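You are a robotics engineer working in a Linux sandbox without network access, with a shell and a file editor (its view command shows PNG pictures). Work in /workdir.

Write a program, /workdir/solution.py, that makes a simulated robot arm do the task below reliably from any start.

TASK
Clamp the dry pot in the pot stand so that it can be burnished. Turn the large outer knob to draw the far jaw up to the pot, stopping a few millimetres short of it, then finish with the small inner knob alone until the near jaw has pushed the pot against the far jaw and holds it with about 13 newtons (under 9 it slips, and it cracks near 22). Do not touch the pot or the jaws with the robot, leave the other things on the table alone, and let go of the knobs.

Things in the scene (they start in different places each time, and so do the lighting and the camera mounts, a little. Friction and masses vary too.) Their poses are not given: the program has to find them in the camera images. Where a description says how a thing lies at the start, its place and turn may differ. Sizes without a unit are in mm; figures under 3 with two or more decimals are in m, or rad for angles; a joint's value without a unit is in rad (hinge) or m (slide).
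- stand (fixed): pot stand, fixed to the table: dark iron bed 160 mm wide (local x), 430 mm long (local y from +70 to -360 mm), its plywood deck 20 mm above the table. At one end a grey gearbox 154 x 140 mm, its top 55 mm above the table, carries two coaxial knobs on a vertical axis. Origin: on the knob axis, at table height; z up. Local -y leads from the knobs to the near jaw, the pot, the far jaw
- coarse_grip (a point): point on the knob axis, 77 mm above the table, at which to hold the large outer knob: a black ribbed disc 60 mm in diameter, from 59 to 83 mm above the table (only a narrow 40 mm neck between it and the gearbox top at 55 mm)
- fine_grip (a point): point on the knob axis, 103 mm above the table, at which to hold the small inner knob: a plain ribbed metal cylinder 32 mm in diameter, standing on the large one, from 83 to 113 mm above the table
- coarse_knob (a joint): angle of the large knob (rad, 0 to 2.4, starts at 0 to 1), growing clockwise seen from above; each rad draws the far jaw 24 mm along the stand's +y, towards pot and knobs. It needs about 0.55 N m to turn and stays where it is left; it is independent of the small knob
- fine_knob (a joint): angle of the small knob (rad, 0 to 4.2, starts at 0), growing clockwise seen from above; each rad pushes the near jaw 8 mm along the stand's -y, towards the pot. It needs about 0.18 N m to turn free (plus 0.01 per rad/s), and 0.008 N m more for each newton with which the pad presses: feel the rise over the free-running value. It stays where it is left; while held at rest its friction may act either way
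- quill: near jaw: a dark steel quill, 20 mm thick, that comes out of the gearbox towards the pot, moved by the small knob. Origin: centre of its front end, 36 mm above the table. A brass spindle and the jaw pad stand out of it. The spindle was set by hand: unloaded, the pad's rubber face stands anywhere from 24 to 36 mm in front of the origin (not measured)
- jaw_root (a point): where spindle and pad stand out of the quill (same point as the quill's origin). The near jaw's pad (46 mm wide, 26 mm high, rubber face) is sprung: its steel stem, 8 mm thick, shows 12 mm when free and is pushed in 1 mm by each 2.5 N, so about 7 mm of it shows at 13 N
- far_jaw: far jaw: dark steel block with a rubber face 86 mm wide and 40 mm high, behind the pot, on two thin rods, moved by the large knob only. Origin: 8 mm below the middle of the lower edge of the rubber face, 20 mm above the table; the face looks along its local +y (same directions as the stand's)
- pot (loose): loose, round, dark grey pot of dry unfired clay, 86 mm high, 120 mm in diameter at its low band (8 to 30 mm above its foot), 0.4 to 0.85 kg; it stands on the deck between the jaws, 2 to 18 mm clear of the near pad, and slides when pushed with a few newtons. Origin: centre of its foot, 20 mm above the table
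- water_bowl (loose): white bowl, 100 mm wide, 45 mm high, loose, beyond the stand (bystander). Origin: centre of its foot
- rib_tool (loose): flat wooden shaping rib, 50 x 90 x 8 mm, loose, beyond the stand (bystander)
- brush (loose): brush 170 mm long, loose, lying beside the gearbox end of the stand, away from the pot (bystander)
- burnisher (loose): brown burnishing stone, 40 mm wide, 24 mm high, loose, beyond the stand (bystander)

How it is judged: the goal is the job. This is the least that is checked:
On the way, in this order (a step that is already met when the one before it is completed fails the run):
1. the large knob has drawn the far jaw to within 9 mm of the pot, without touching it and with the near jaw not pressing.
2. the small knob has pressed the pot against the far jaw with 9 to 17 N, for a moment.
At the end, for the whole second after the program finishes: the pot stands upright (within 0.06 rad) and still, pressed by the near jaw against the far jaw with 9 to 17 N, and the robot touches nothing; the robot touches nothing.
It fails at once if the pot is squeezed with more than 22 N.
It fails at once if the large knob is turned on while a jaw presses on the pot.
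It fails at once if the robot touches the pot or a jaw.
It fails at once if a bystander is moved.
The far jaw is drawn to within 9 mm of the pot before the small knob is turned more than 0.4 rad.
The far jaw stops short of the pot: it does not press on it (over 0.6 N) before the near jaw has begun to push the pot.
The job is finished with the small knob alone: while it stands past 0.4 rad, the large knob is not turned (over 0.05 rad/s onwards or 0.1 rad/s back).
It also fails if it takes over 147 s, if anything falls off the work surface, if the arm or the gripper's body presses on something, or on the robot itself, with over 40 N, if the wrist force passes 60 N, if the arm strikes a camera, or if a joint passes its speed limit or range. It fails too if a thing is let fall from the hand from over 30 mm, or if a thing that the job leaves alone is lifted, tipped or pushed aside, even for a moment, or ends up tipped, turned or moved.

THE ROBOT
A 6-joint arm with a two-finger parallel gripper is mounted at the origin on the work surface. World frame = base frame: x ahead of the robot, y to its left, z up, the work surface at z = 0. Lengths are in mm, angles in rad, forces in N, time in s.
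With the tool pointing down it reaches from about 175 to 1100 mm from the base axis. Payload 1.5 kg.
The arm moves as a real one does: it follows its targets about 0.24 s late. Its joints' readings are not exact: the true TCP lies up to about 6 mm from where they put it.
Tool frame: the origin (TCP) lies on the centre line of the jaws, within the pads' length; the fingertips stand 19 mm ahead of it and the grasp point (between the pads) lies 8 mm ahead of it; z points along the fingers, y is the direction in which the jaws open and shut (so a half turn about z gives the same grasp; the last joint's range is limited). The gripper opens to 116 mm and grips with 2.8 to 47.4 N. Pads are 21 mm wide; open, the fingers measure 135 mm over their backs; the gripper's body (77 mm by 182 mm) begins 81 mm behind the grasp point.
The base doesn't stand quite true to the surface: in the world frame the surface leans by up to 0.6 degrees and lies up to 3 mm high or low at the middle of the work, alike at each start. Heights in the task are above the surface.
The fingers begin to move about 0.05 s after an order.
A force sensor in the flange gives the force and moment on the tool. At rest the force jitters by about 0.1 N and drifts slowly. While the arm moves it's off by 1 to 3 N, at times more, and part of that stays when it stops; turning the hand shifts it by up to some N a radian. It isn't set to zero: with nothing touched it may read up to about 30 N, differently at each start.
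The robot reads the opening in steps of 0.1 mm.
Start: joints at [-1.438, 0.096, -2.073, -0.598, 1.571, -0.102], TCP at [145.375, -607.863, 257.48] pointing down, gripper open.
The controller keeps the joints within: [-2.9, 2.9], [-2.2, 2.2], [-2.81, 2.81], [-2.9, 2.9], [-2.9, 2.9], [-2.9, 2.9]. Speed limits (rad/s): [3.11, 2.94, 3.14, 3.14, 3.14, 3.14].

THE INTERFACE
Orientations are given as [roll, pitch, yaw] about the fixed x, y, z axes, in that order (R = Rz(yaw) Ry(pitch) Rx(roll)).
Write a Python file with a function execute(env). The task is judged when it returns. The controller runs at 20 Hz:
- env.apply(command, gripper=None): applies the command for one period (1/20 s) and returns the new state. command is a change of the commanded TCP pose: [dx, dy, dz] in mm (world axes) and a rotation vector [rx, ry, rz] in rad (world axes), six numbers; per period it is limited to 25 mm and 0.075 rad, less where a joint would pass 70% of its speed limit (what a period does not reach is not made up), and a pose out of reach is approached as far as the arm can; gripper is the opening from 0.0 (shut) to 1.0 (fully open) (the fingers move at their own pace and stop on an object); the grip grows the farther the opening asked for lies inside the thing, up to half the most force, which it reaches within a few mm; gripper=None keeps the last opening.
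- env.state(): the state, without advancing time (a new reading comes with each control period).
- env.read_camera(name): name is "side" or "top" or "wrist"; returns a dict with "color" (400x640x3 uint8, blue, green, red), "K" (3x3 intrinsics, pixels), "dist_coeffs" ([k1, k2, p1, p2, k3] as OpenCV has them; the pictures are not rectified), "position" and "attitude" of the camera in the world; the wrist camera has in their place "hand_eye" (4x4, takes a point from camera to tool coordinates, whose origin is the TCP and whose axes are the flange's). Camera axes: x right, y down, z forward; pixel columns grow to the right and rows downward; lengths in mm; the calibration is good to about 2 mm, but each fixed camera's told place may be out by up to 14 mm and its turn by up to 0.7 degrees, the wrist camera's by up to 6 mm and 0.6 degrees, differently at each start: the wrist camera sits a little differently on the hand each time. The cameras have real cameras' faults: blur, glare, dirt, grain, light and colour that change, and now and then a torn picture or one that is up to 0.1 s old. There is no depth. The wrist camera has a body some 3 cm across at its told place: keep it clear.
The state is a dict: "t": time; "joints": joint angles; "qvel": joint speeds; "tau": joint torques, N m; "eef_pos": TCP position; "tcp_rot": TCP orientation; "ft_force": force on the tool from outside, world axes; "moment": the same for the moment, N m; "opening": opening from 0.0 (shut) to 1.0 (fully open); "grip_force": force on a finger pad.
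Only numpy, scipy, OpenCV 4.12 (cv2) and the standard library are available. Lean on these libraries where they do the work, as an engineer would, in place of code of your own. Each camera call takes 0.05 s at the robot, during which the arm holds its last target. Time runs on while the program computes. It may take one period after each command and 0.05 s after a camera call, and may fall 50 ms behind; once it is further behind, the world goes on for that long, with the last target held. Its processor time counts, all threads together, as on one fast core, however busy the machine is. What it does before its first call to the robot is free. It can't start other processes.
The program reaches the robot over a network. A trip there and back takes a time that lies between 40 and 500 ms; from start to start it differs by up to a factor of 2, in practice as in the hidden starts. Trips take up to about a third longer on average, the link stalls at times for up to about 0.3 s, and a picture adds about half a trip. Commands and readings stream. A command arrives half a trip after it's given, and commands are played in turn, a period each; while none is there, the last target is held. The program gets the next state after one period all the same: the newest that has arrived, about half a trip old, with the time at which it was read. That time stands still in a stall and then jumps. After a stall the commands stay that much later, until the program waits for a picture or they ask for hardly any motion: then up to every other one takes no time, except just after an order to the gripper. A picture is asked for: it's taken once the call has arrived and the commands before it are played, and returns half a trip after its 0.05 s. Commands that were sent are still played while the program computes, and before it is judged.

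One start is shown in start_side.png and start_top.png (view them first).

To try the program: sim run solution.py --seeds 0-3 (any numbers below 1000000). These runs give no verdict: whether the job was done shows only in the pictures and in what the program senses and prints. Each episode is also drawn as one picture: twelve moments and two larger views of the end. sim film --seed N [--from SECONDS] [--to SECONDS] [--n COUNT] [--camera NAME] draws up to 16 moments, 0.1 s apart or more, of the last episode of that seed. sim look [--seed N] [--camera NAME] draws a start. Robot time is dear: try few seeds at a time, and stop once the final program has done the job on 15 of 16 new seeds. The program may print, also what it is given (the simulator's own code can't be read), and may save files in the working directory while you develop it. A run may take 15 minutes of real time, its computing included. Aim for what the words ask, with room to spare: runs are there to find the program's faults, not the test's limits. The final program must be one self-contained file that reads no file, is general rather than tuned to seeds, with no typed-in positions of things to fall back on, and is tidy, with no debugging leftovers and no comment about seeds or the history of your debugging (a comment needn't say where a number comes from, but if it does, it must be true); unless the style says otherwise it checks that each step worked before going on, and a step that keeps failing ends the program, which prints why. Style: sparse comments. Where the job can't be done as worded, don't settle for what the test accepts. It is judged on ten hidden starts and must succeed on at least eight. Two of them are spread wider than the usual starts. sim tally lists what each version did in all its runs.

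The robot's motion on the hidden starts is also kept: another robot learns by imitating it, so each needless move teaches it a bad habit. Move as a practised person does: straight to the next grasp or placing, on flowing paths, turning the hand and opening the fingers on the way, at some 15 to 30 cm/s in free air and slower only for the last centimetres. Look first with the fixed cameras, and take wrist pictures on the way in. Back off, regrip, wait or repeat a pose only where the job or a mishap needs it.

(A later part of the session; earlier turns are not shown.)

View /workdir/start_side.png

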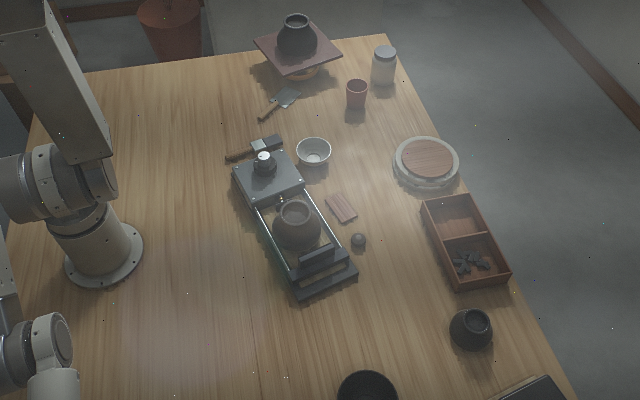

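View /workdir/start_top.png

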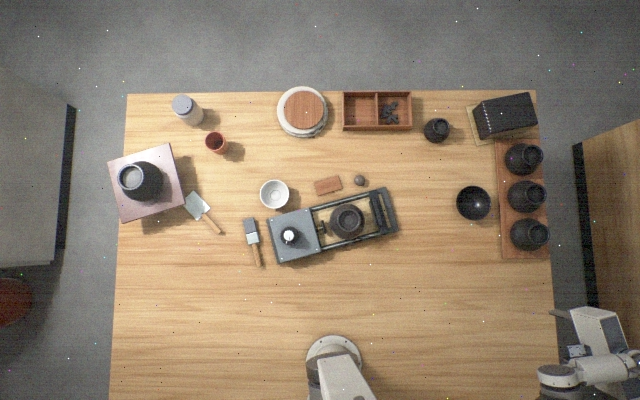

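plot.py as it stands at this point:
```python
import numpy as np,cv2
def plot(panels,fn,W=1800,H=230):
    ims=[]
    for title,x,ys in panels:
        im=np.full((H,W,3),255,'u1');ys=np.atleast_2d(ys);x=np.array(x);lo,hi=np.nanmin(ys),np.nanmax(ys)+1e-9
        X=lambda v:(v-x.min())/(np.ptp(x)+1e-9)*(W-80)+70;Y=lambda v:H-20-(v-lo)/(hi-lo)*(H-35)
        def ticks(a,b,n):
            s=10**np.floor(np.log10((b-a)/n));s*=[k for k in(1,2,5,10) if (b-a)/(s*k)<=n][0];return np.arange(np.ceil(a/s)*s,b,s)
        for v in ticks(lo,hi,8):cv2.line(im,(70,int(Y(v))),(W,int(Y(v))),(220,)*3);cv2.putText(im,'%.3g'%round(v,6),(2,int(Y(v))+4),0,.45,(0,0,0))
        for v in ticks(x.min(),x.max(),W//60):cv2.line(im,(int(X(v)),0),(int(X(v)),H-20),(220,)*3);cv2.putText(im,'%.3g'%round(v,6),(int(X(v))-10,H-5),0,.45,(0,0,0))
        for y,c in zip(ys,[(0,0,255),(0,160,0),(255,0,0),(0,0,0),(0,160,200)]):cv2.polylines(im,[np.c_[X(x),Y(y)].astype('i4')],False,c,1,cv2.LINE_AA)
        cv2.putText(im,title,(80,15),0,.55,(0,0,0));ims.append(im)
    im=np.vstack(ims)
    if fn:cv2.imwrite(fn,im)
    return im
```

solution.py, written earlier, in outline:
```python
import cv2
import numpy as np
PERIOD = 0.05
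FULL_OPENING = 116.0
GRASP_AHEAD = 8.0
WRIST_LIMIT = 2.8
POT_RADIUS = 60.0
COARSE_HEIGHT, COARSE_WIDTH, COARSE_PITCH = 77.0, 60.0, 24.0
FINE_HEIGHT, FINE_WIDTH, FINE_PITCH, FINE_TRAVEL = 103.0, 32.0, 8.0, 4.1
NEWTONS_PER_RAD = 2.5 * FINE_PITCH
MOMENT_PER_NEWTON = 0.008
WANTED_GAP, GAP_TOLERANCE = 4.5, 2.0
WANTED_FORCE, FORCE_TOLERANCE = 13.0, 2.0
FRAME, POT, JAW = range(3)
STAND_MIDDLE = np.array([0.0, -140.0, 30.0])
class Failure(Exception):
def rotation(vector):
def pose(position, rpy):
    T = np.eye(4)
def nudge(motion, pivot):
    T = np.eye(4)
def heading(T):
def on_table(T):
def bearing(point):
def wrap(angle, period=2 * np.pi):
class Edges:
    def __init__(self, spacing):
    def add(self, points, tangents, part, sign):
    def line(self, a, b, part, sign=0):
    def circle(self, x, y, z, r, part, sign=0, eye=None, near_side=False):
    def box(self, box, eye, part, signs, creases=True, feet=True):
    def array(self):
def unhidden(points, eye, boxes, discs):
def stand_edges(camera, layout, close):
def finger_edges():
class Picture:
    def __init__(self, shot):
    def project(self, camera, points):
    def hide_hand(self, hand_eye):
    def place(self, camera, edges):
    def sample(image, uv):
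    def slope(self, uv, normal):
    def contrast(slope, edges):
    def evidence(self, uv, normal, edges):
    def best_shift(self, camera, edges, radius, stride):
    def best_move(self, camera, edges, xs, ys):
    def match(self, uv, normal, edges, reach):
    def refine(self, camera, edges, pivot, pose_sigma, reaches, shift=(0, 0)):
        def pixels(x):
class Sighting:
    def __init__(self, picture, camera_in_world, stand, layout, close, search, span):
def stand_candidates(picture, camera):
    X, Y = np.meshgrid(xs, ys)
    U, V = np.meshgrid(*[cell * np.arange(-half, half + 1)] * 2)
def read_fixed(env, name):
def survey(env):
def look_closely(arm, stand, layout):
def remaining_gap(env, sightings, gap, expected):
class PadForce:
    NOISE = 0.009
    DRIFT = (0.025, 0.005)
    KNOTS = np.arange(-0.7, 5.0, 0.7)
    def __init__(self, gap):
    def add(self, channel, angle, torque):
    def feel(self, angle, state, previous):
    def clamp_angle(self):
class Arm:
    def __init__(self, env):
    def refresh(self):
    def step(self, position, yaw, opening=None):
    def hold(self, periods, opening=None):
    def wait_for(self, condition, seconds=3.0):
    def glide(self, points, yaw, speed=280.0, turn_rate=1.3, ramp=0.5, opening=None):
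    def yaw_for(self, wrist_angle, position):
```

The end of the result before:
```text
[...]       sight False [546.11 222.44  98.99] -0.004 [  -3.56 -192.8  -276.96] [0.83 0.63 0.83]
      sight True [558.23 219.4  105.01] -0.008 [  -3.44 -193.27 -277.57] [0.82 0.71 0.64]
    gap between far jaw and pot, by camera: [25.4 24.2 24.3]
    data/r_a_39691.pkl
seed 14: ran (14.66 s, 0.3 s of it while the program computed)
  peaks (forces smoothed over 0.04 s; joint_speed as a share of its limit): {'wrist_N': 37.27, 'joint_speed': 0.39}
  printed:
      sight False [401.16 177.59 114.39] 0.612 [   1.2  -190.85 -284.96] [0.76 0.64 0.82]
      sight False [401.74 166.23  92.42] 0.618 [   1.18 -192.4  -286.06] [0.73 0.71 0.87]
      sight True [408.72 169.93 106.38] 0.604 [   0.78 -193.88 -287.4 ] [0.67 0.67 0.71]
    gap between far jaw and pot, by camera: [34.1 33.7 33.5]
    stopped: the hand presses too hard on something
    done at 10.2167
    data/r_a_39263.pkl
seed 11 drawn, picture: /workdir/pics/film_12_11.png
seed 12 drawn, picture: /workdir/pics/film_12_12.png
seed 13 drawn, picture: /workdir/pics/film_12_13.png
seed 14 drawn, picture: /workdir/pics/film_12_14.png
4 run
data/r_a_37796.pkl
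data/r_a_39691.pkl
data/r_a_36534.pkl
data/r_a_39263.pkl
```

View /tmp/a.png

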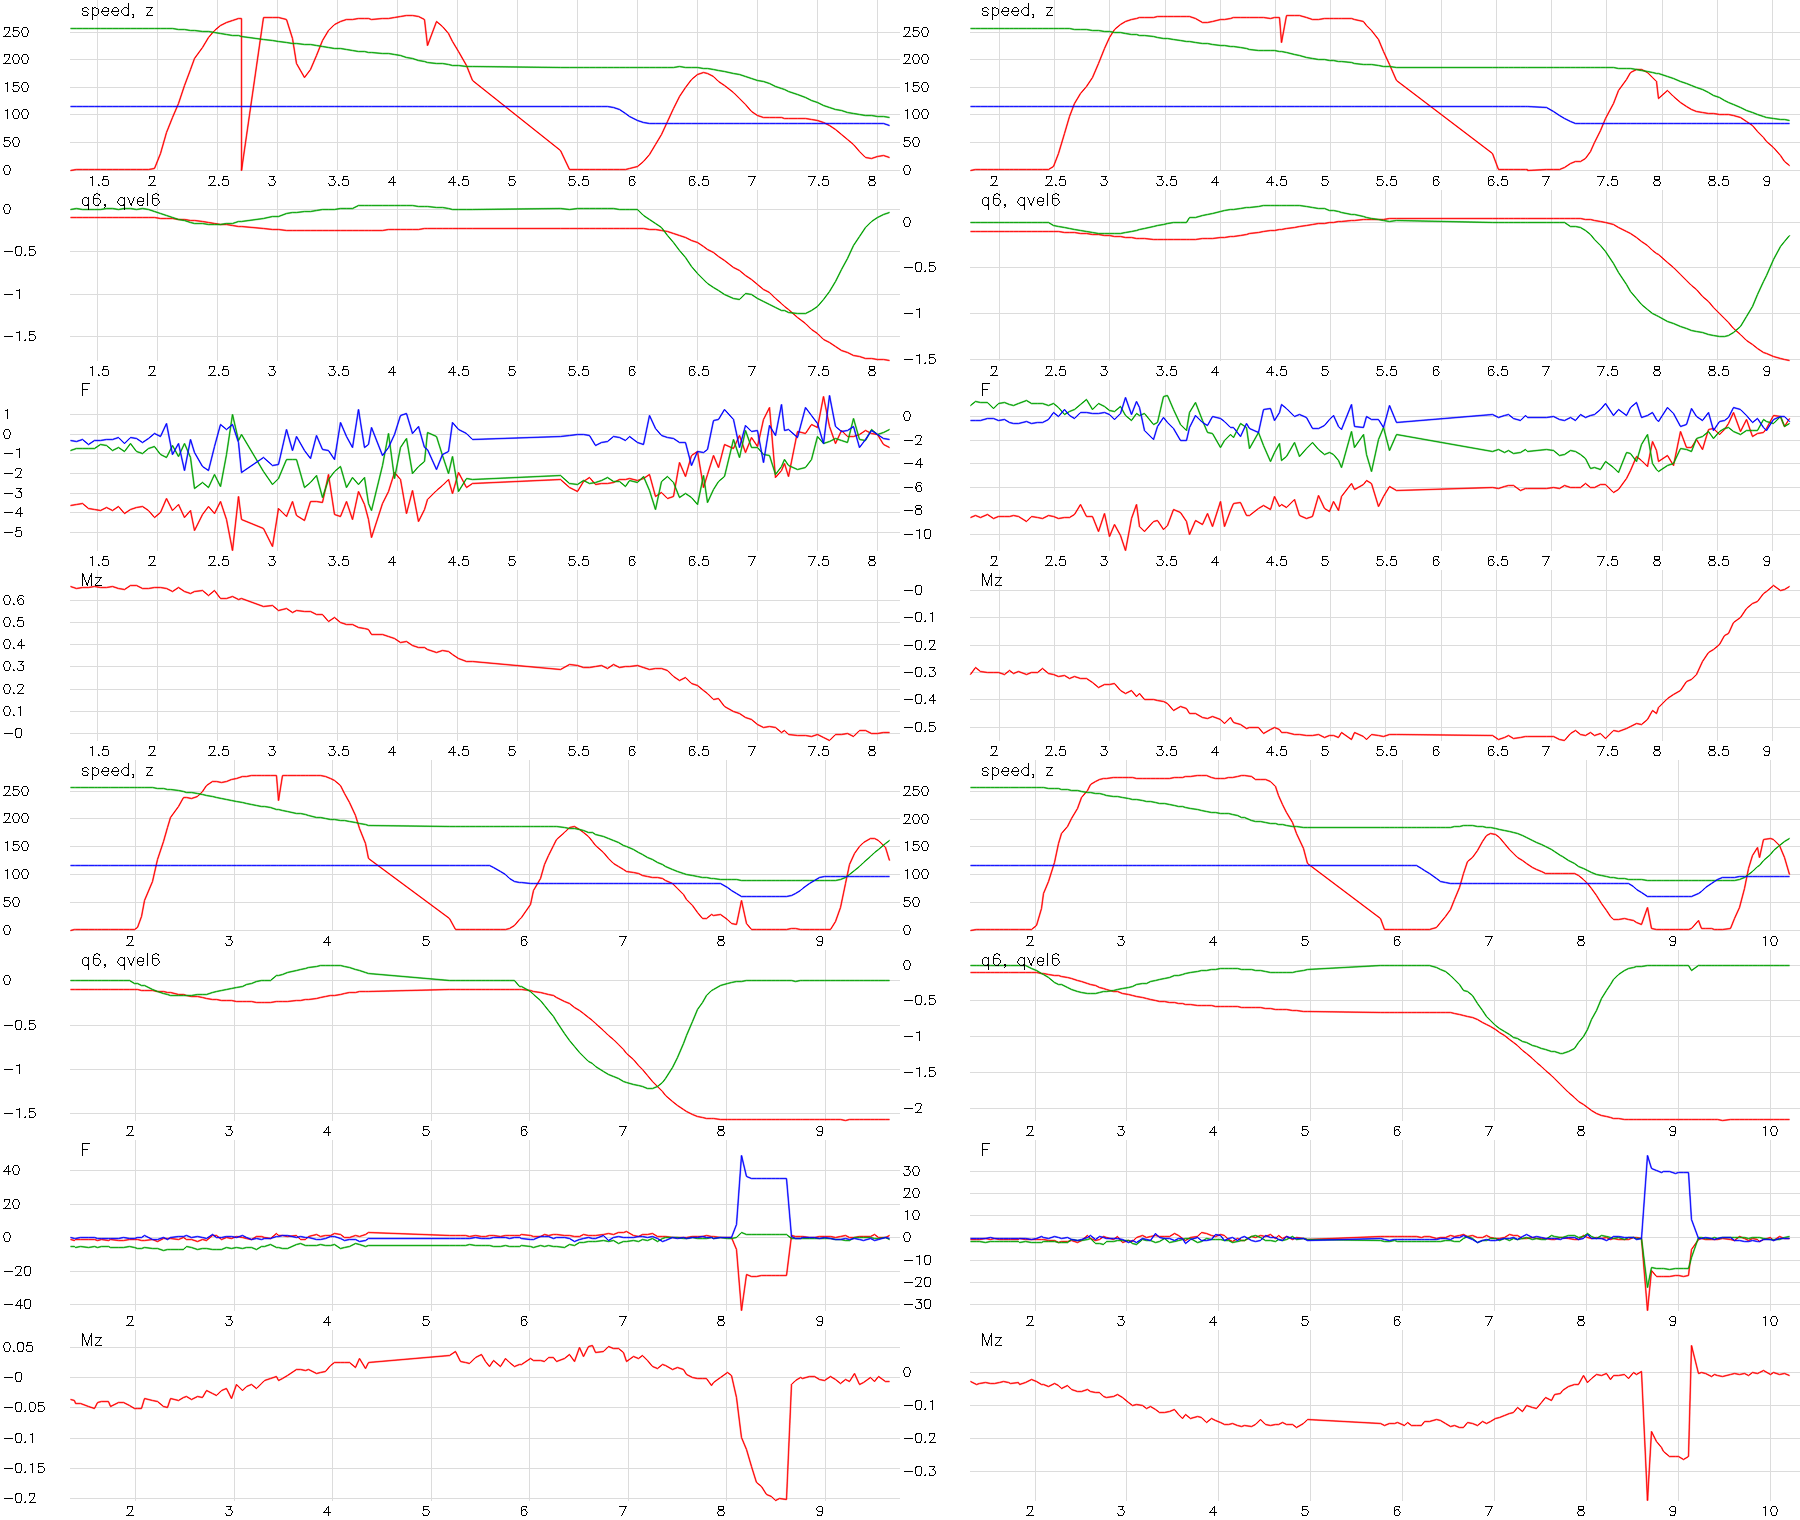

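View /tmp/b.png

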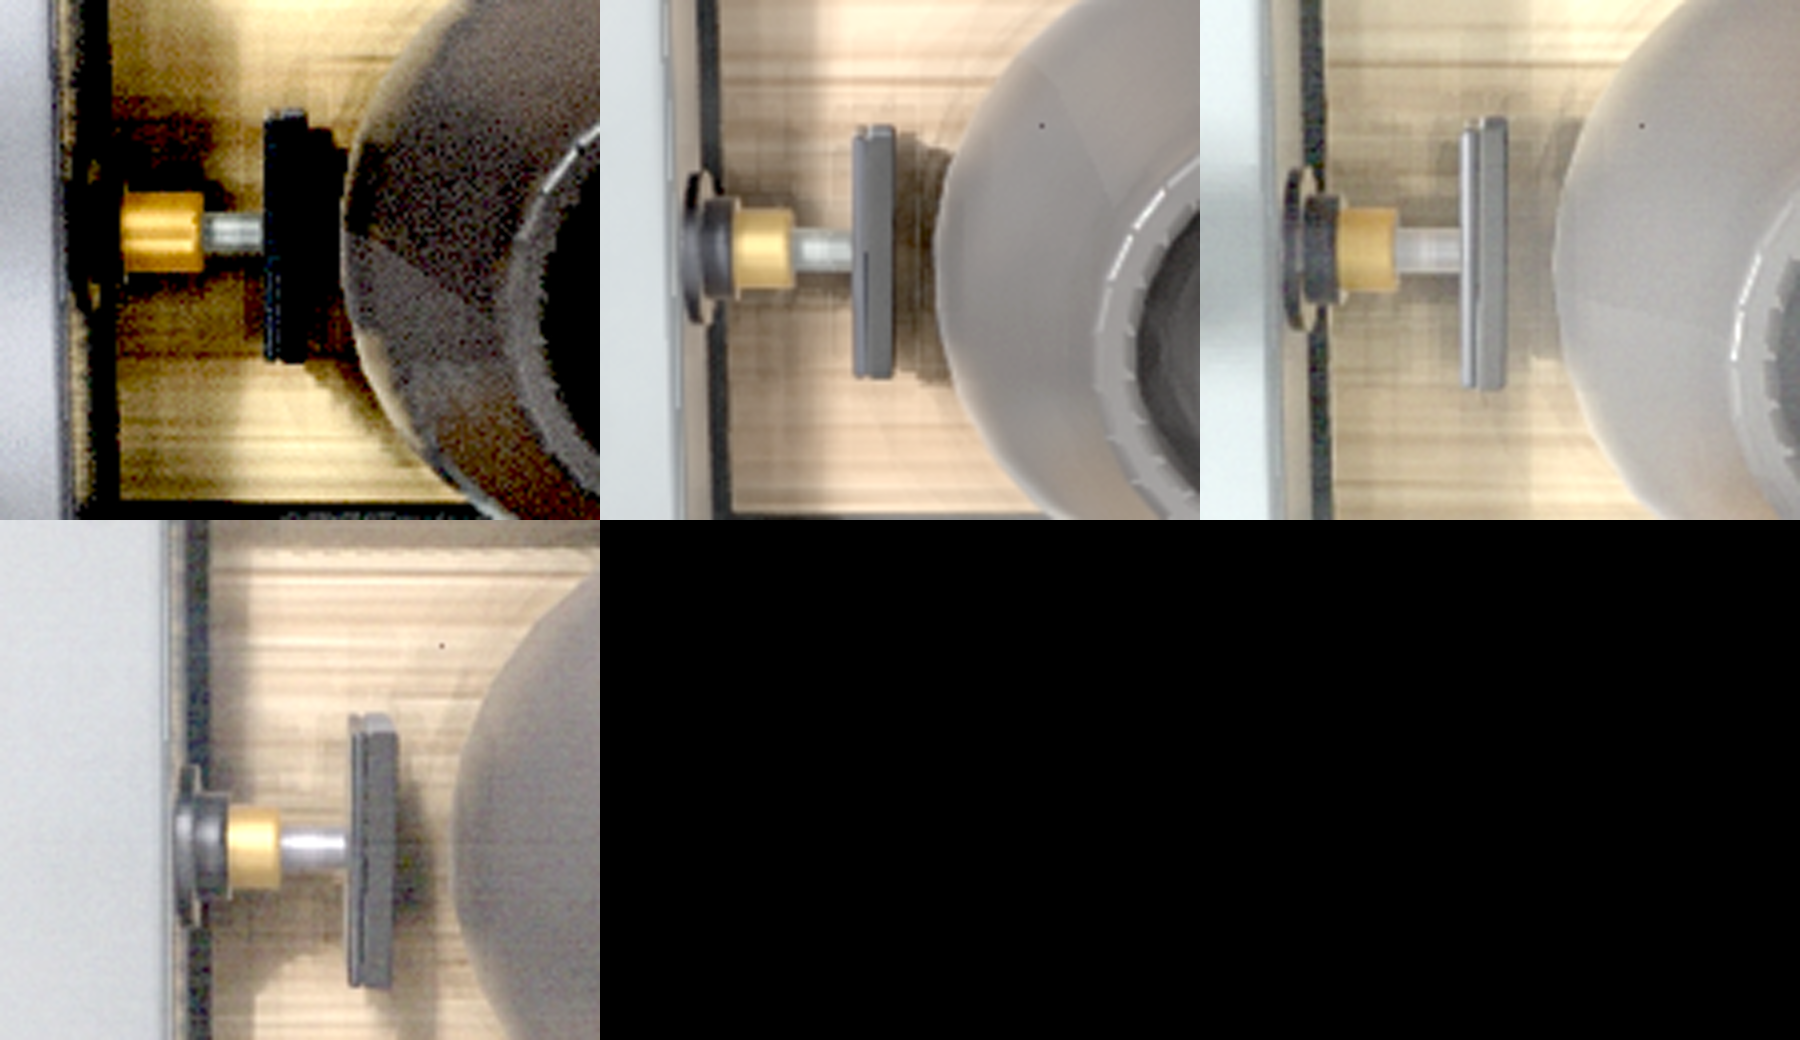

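```bash
cd /workdir; python3 - <<'E'
from plot import *
import pickle,glob
np.set_printoptions(precision=2,suppress=True,linewidth=200)
P=[]
for f in sorted(glob.glob('data/r_a_*')):
    a=pickle.load(open(f,'rb'));L=a['log'][:a['n'] or None];g=lambda k:np.array([l[k] for l in L]);t=g('t')
    cp=np.array([145.375,-607.863,257.48])+np.cumsum(g('c')[:,:3],0);k=[i for i,l in enumerate(L) if l['g'] is not None];print(f,k,'view err',a['pics'][2]['s']['eef_pos']-cp[k[0]-1],a['pics'][2]['s']['tcp_rot']*1000,a['pics'][2]['s']['qvel']*1000)
    for i in range(k[1]+2,min(k[1]+20,len(L))): print(round(t[i],2),L[i]['eef_pos']-cp[k[1]],(L[i]['tcp_rot'][:2]+np.pi/2)%np.pi*1000-np.pi*500,round(L[i]['opening']*116,1),L[i]['ft_force']-L[k[1]]['ft_force'])
    m=np.arange(len(L))<k[1];y=np.unwrap(g('tcp_rot')[:,2]);P.append(('Mz vs yaw',y[m],g('moment')[m,2]))
plot(P,'/tmp/a.png',W=1000)
E
```

View /tmp/a.png

```text
data/r_a_36534.pkl [62, 108, 122] view err [-0.37 -0.22 -0.17] [-3141.56     0.3   -298.47] [ 3.25  3.6   1.75 -4.91 -2.14  1.23]
7.59 [ 5.57  0.63 10.5 ] [-6.85 -0.68] 84.0 [ 0.34 -0.52 -0.26]
7.65 [5.92 0.66 7.95] [-7.17 -0.47] 84.0 [ 0.92 -0.07  0.75]
7.71 [6.18 0.68 6.14] [-7.48 -0.34] 84.0 [ 0.38 -0.45  0.56]
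7.75 [6.32 0.68 5.27] [-7.77 -0.25] 84.0 [ 0.85 -0.88  0.98]
7.8 [5.95 0.7  4.35] [-7.55 -0.17] 84.0 [ 1.   -0.61  0.77]
7.85 [4.96 0.77 3.41] [-6.46 -0.1 ] 84.0 [ 0.78 -0.31  0.43]
7.87 [4.55 0.79 3.11] [-5.97 -0.07] 84.0 [ 0.37 -0.74  0.12]
7.93 [3.   0.89 2.09] [-4.17 -0.05] 83.5 [-0.17 -0.24  0.36]
8.01 [1.76 0.98 1.36] [-2.78 -0.03] 76.8 [ 0.21 -0.65  0.36]
8.05 [1.34 1.01 1.11] [-2.32 -0.02] 71.9 [ 0.15 -0.81  0.38]
8.1 [0.95 1.03 0.86] [-1.68 -0.01] 65.7 [-7.24  0.13  8.44]
8.15 [-1.35  1.21 -0.42] [2.34 0.01] 60.4 [-43.19   3.11  49.79]
8.2 [-1.88  1.25 -0.67] [ 1.58 -0.08] 59.6 [-21.86   1.94  36.78]
8.25 [-1.89  1.25 -0.66] [ 1.45 -0.07] 59.6 [-23.1    1.72  35.75]
8.3 [-1.88  1.25 -0.66] [ 1.42 -0.08] 59.6 [-23.     1.73  35.77]
8.35 [-1.89  1.26 -0.66] [ 1.43 -0.09] 59.6 [-22.6    1.83  35.6 ]
8.4 [-1.88  1.25 -0.66] [ 1.42 -0.08] 59.6 [-22.72   1.72  35.54]
8.46 [-1.88  1.25 -0.66] [ 1.42 -0.09] 59.6 [-22.8    1.68  35.83]
data/r_a_37796.pkl [68, 113] view err [-0.5  -0.49 -0.02] [-3141.57     0.11   -32.02] [ 0.86  6.95  5.25 -2.1   2.94 -3.19]
7.74 [ 6.18  0.66 10.68] [-8.14  0.95] 84.0 [ 0.38 -0.21 -0.22]
7.8 [5.96 0.71 7.99] [-7.56  1.11] 84.0 [ 0.36  1.01 -0.03]
7.84 [5.81 0.73 6.57] [-7.27  1.17] 84.0 [ 0.48 -0.05 -1.11]
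7.9 [5.67 0.74 5.21] [-7.16  1.28] 84.0 [ 0.66 -0.11 -0.68]
7.95 [5.22 0.75 4.31] [-6.85  1.28] 84.0 [ 0.5   0.42 -0.25]
8.0 [4.36 0.75 3.46] [-5.95  1.14] 84.0 [ 0.48  0.2  -0.42]
8.05 [3.34 0.76 2.66] [-4.71  0.93] 84.0 [-0.03  0.27 -0.61]
8.1 [2.4  0.76 1.99] [-3.54  0.71] 81.2 [-0.21  0.44 -0.69]
data/r_a_39263.pkl [74, 119, 133] view err [-0.21 -0.33  0.  ] [-3141.59    -0.01   614.21] [ 4.73  5.58  2.39  1.79 -2.8  -1.08]
8.11 [ 3.76  1.52 11.24] [-6.35  3.45] 84.0 [-0.02 -1.88 -1.71]
8.17 [3.65 1.55 8.43] [-5.96  3.48] 84.0 [-0.23 -0.82 -1.92]
8.22 [3.6  1.56 6.67] [-5.77  3.55] 84.0 [ 0.36 -1.12 -2.56]
8.26 [3.59 1.58 5.64] [-5.78  3.64] 84.0 [-0.57 -1.71 -1.92]
8.3 [3.54 1.57 4.87] [-5.83  3.75] 84.0 [-0.36 -2.04 -1.1 ]
8.35 [3.2  1.48 4.04] [-5.52  3.6 ] 84.0 [-0.66 -1.49 -1.01]
8.42 [2.37 1.26 2.97] [-4.42  2.95] 84.0 [-0.62 -2.56 -1.48]
8.46 [1.84 1.13 2.39] [-3.66  2.44] 83.1 [-0.82 -1.83 -1.43]
8.51 [1.28 0.99 1.81] [-2.84  1.89] 78.6 [ 0.   -1.84 -1.53]
8.55 [0.92 0.9  1.43] [-2.27  1.52] 74.0 [ 0.1  -2.   -2.19]
8.6 [0.62 0.83 1.08] [-1.77  1.18] 67.7 [-0.34 -1.91 -1.61]
8.67 [-0.79 -1.19 -0.08] [5.   5.08] 59.6 [-32.63 -24.39  36.01]
8.71 [-0.9  -1.22 -0.02] [3.82 5.94] 59.6 [-14.88 -15.33  29.9 ]
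8.76 [-0.88 -1.22 -0.02] [3.64 6.08] 59.6 [-17.37 -15.89  28.83]
8.82 [-0.88 -1.23 -0.01] [3.64 6.09] 59.6 [-17.36 -15.56  28.15]
8.84 [-0.89 -1.22 -0.01] [3.63 6.08] 59.6 [-17.37 -15.83  28.33]
8.9 [-0.89 -1.22 -0.01] [3.63 6.08] 59.6 [-17.44 -16.04  28.55]
8.97 [-0.88 -1.22 -0.01] [3.62 6.08] 59.6 [-17.15 -15.87  27.79]
data/r_a_39691.pkl [78, 123] view err [-0.18 -0.33  0.03] [-3141.59    -0.01    -6.54] [ 3.13  6.01  1.   -0.68 -0.88  2.31]
8.82 [ 1.63  0.87 15.92] [-2.04 -0.48] 84.0 [-0.43  0.37 -1.14]
8.87 [ 1.92  1.1  12.4 ] [-2.26 -0.43] 84.0 [-0.12  0.38 -0.79]
8.92 [2.16 1.25 9.43] [-2.45 -0.37] 84.0 [-0.02  1.25 -1.59]
8.94 [2.25 1.3  8.16] [-2.53 -0.34] 84.0 [ 0.27  1.09 -1.85]
9.01 [2.46 1.41 5.48] [-2.76 -0.28] 84.0 [ 1.4   0.94 -0.89]
9.07 [2.63 1.49 3.76] [-3.05 -0.25] 84.0 [ 1.28  1.53 -0.65]
9.11 [2.71 1.51 3.23] [-3.27 -0.24] 84.0 [ 0.46  0.73 -0.65]
9.16 [2.85 1.55 2.81] [-3.82 -0.25] 84.0 [ 1.12  0.94 -1.01]
```

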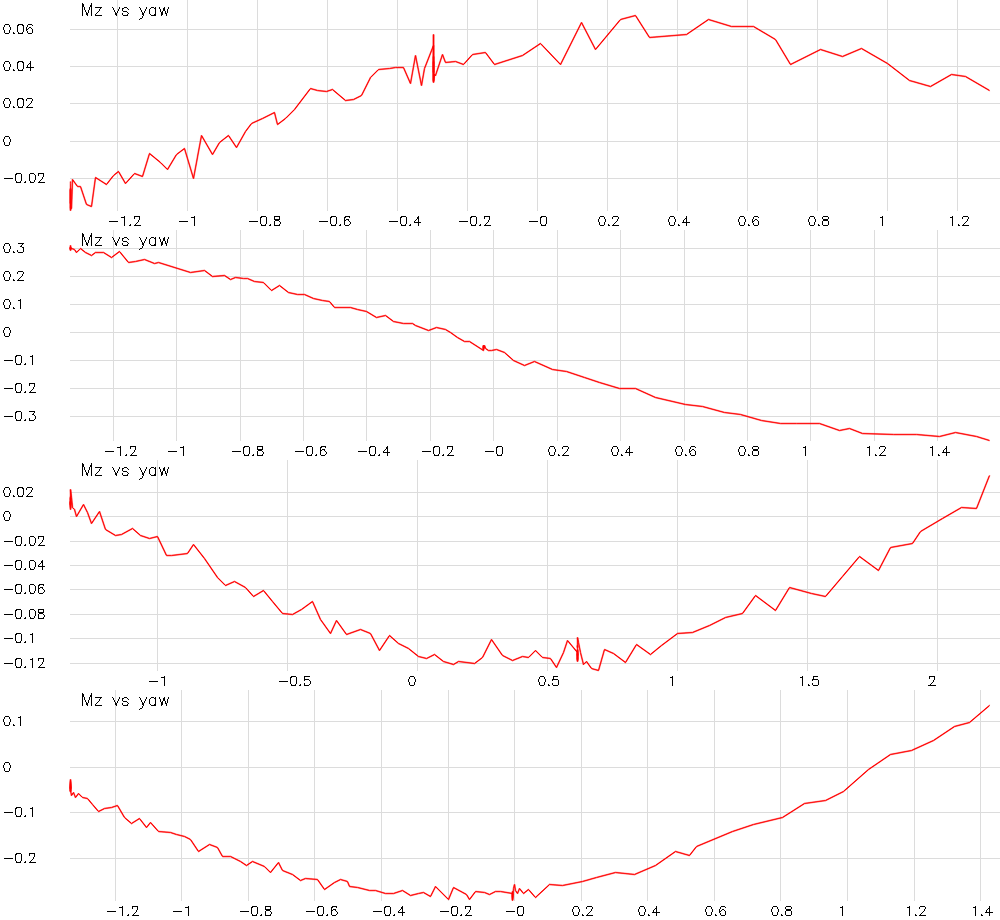

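```bash
cd /workdir; python3 - <<'E'
from plot import *
import pickle,glob
np.set_printoptions(precision=2,suppress=True,linewidth=200)
ims=[]
for f in sorted(glob.glob('data/p2_*')):
    L=[l for l in pickle.load(open(f,'rb'))['log'] if l['tag']];L=L[:[l['tag'] for l in L].index('open2')+8];g=lambda k:np.array([l[k] for l in L]);t=g('t');k=[l['tag'] for l in L].index('stiff')
    tau=g('tau')-g('tau')[k];q=(g('joints')-g('joints')[k])*1000
    k2=[l['tag'] for l in L].index('fine');q[t>t[k2]-2.5]-=q[k2]
    ims.append(plot([('F',t,(g('ft_force')-g('ft_force')[20]).T),('tau 1,2,3',t,tau.T[:3]),('tau 4,5',t,tau.T[3:5]),('q1-5 mrad',t,q.T[:5].clip(-4,4))],None,H=220))
cv2.imwrite('/tmp/a.png',np.vstack(ims))
for f in sorted(glob.glob('data/r_a_*'))+sorted(glob.glob('data/p[12]*')):
    L=pickle.load(open(f,'rb'))['log'];g=lambda k:np.array([l[k] for l in L]);n=np.argmax(g('grip_force')>1)-3
    y=np.unwrap(g('tcp_rot')[:n,2]);M=g('moment')[:n,2];o=[]
    for B in ([y*0+1,np.sin(y),np.cos(y)],[y*0+1,np.sin(y),np.cos(y),np.sin(2*y),np.cos(2*y)],[y*0+1,np.sin(y),np.cos(y),y],[y*0+1,np.sin(y),np.cos(y),g('joints')[:n,5]]):
        B=np.array(B).T;c=np.linalg.lstsq(B,M,rcond=None)[0];o+=[c,(M-B@c).std().round(4)]
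    print(f,*o)
E
```

View /tmp/a.png

```text
data/r_a_36534.pkl [-0.02  0.03  0.07] 0.0059 [-0.02  0.03  0.07  0.    0.  ] 0.0058 [-0.02  0.04  0.07 -0.01] 0.0058 [-0.01  0.03  0.07  0.01] 0.0058
data/r_a_37796.pkl [-0.02 -0.34 -0.04] 0.0083 [-0.01 -0.35 -0.06  0.    0.01] 0.0081 [-0.03 -0.34 -0.04  0.  ] 0.0083 [-0.02 -0.34 -0.05  0.01] 0.0082
data/r_a_39263.pkl [-0.01 -0.04 -0.1 ] 0.0064 [-0.01 -0.04 -0.1  -0.   -0.  ] 0.0064 [-0.01 -0.04 -0.1   0.  ] 0.0064 [-0.01 -0.04 -0.1  -0.  ] 0.0064
data/r_a_39691.pkl [ 0.12  0.07 -0.39] 0.0083 [ 0.12  0.08 -0.4  -0.    0.  ] 0.0081 [ 0.12  0.05 -0.39  0.01] 0.0081 [ 0.11  0.07 -0.38 -0.01] 0.0082
data/p1_393_294.pkl [ 0.07  0.05 -0.02] 0.0062 [ 0.07  0.05 -0.02  0.    0.  ] 0.0062 [ 0.07  0.05 -0.02 -0.  ] 0.0062 [ 0.07  0.05 -0.02 -0.  ] 0.0061
data/p1_461_65.pkl [ 0.1   0.04 -0.02] 0.0062 [ 0.09  0.04 -0.01  0.   -0.  ] 0.0061 [ 0.1   0.06 -0.02 -0.02] 0.0061 [ 0.1   0.04 -0.02  0.  ] 0.0062
data/p2_459_93.pkl [ 0.02 -0.02 -0.03] 0.007 [ 0.02 -0.02 -0.03 -0.   -0.  ] 0.0068 [ 0.02 -0.04 -0.03  0.01] 0.0068 [ 0.01 -0.03 -0.03 -0.01] 0.0069
data/p2_565_44.pkl [ 0.01 -0.01 -0.01] 0.0054 [ 0.01 -0.01 -0.   -0.   -0.  ] 0.0054 [ 0.01 -0.01 -0.01 -0.  ] 0.0054 [ 0.   -0.02 -0.01 -0.01] 0.0053
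```

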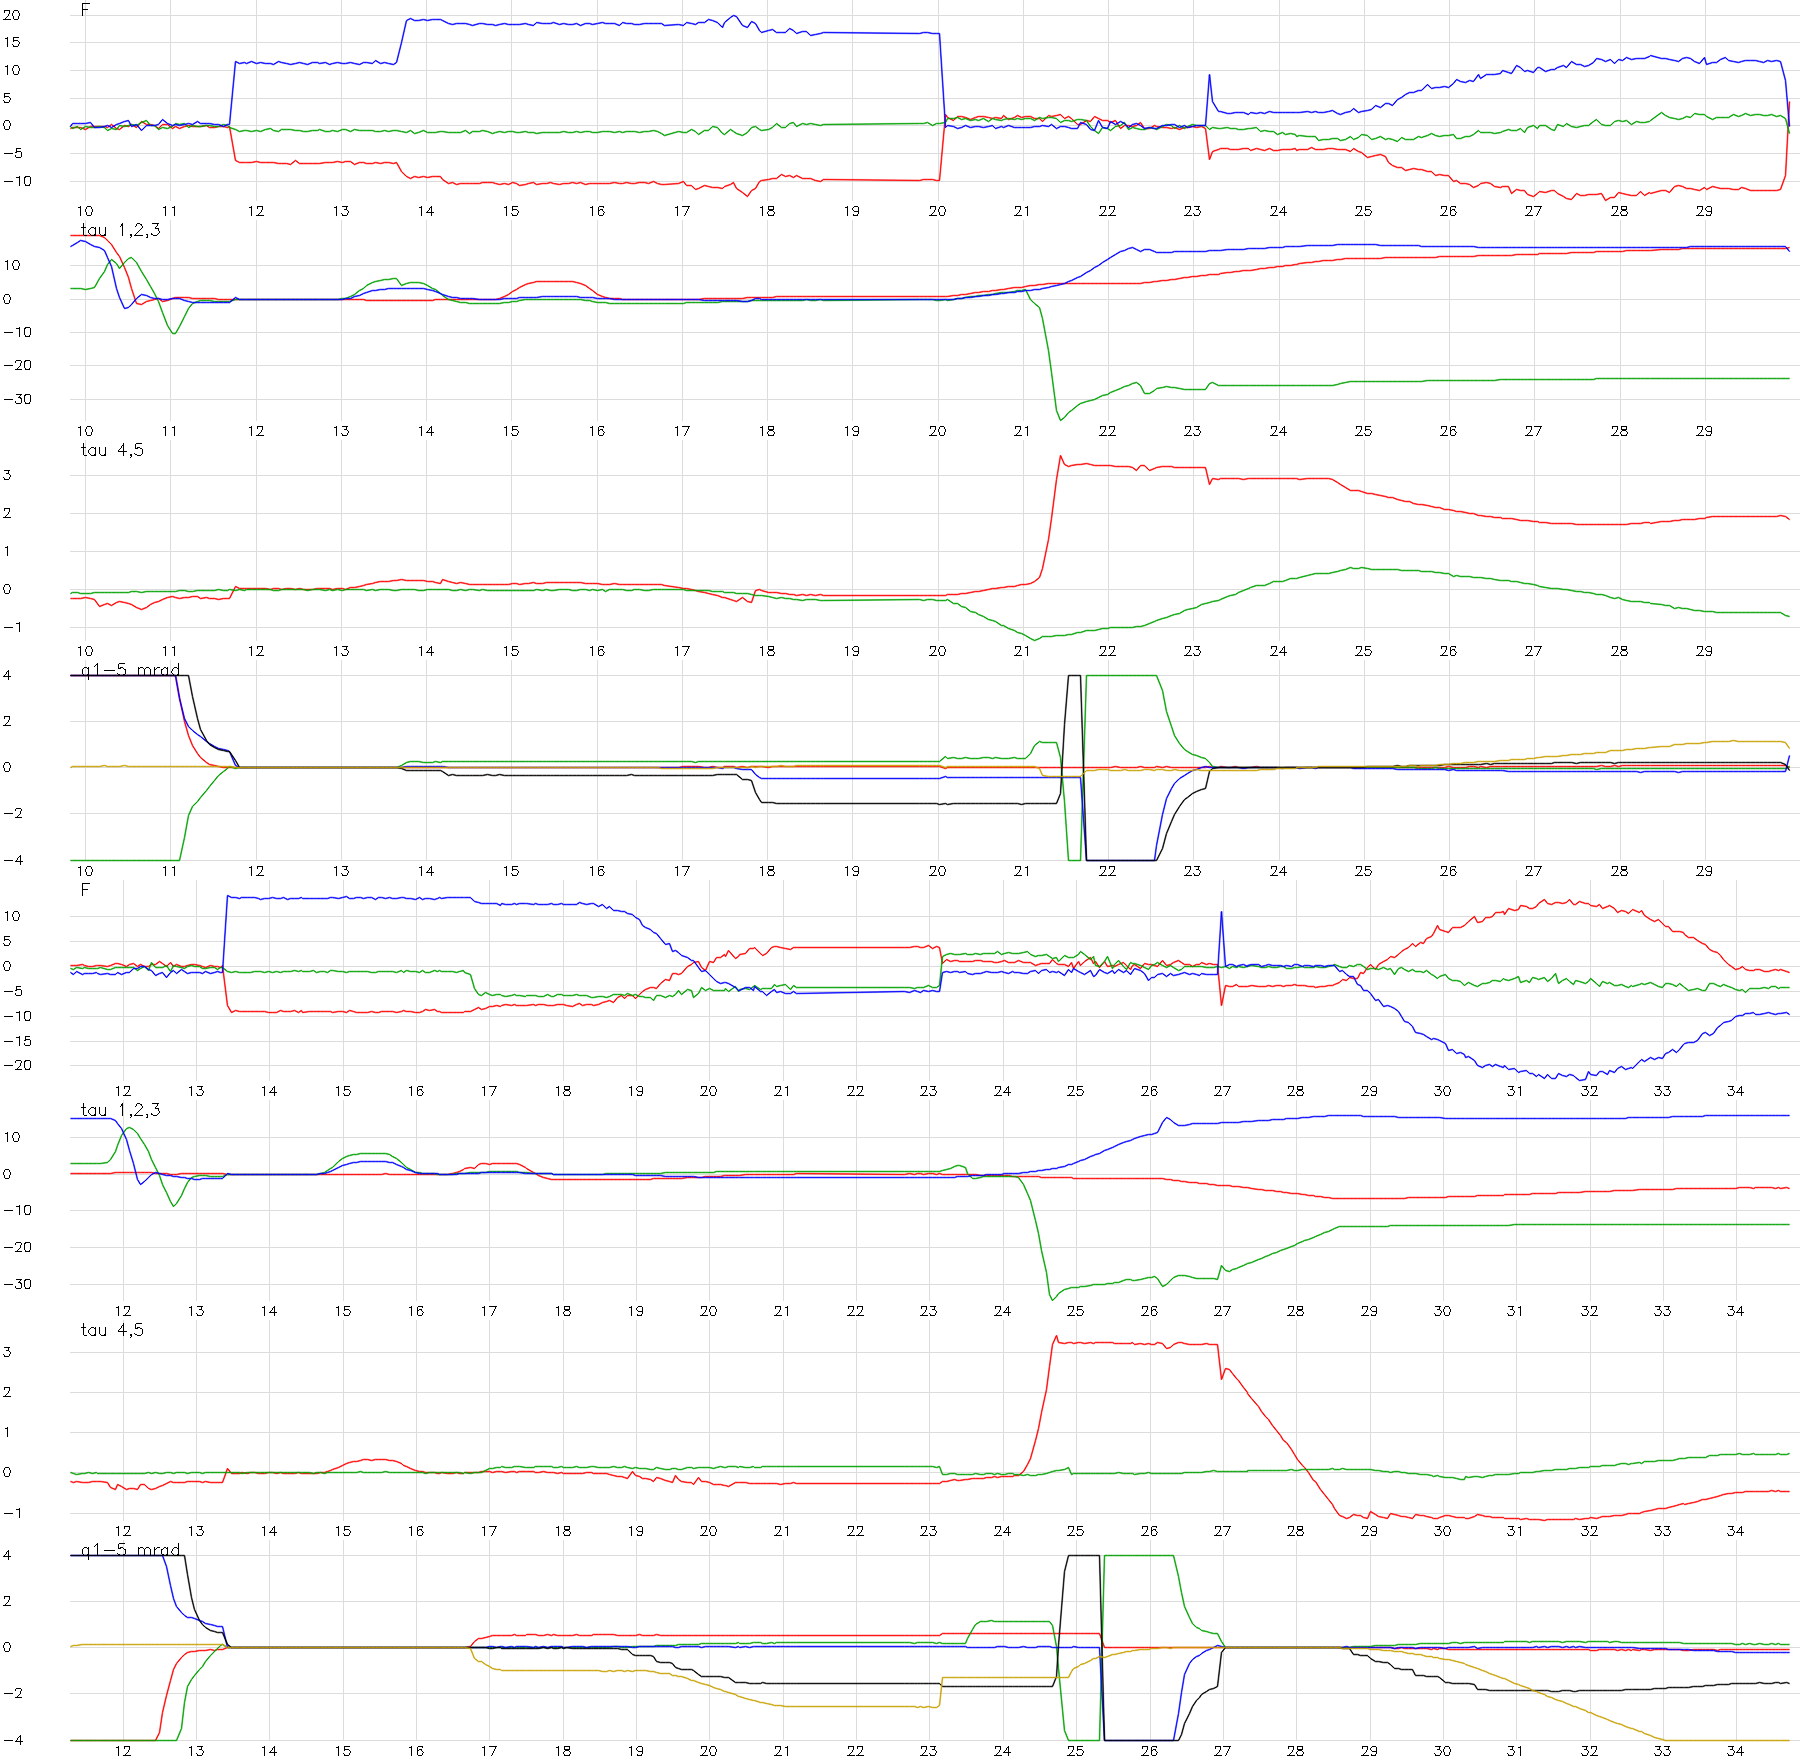

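```bash
cd /workdir; cat > ov.py <<'E'
import numpy as np,cv2,solution as s
def overlay(pic,cam,edges,f=3,im=None):
    if im is None:
        im=pic.shot['color'].astype(float);im=(np.clip(im/np.percentile(im,99.5),0,1)**.6*255).astype('u1');im=cv2.resize(im,None,fx=f,fy=f,interpolation=cv2.INTER_CUBIC)
    uv,n=pic.place(cam,edges);m,w,_=pic.match(uv,n,edges,1.)
    for p,m,w in zip(uv,m,w): cv2.circle(im,tuple(((p+.5)*f-.5).round().astype(int)),2,(255,0,0) if w<.3 else (0,255,0) if abs(m)<1 else (0,0,255),-1)
    return im
E
python3 - <<'E'
import pickle,glob
from solution import *
from ov import overlay
np.set_printoptions(precision=2,suppress=True,linewidth=200)
def fing(shot):
    p=Picture(shot);told=shot['hand_eye'];e=finger_edges();sh=p.best_shift(told,e[::2],24,1.5)[1];H,_,sup=p.refine(told,e,told[:3,3],[4,4,4,.007,.007,.007],(4,3,2,1.5,1),sh);return p,H,sup[0]
ims=[]
for f,seed in [('36534',11),('37796',12),('39691',13),('39263',14)]:
    a=pickle.load(open(f'data/r_a_{f}.pkl','rb'));c=a['pics'][2];p,H,sup=fing(c);_,H2,s2=fing(dict(c,color=cv2.imread(f'looks/wrist_{seed}.png')))
    print(seed,sup,s2,(H@np.linalg.inv(H2)@[0,0,30,1]),(H@np.linalg.inv(H2)@[0,140,100,1]))
    class E:
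        def read_camera(s,n): return a['pics'][n=='side']
    S=survey(E());rough=on_table(np.mean([s.stand for s in S.values()],0));im=overlay(p,H,finger_edges());p.hide_hand(H);T=pose(c['s']['eef_pos'],c['s']['tcp_rot'])@H
    s=Sighting(p,T,rough,S['side'].layout,True,(36,(-.02,0,.02),(-4,4)),6);cam=np.linalg.inv(s.stand)@T;print(s.stand[:3],s.support)
    ims.append(overlay(p,cam,stand_edges(cam,s.layout,True),im=im)[100:1100])
cv2.imwrite('/tmp/a.png',np.vstack([ims[1],ims[3]]))
E
```

View /tmp/a.png

```text
11 0.9795097670493982 0.9846794297043074 [ 0.02 -0.03 29.99  1.  ] [  0.07 139.97 100.     1.  ]
[[  0.95   0.3    0.   466.69]
 [ -0.3    0.95   0.01  31.52]
 [  0.    -0.01   1.     3.57]] [0.84 0.57 0.7 ]
12 0.4870850363125598 0.9950505681017525 [ 4.12  2.01 24.7   1.  ] [  4.63 141.33  96.05   1.  ]
[[  1.     0.03   0.01 541.47]
 [ -0.03   1.    -0.01  61.02]
 [ -0.01   0.01   1.     8.7 ]] [0.63 0.57 0.51]
13 0.9098602400567287 0.9863120602746295 [ 0.02  0.01 29.97  1.  ] [ -0.12 139.97 100.05   1.  ]
[[  1.     0.01  -0.   558.26]
 [ -0.01   1.     0.01 218.5 ]
 [  0.    -0.01   1.     2.04]] [0.82 0.71 0.64]
14 0.6468363581663077 0.9816836648517184 [ 0.06  0.02 29.98  1.  ] [ -0.19 139.92 100.18   1.  ]
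[[  0.82  -0.57   0.   408.64]
 [  0.57   0.82   0.01 169.36]
 [ -0.    -0.     1.     3.41]] [0.67 0.64 0.71]
```

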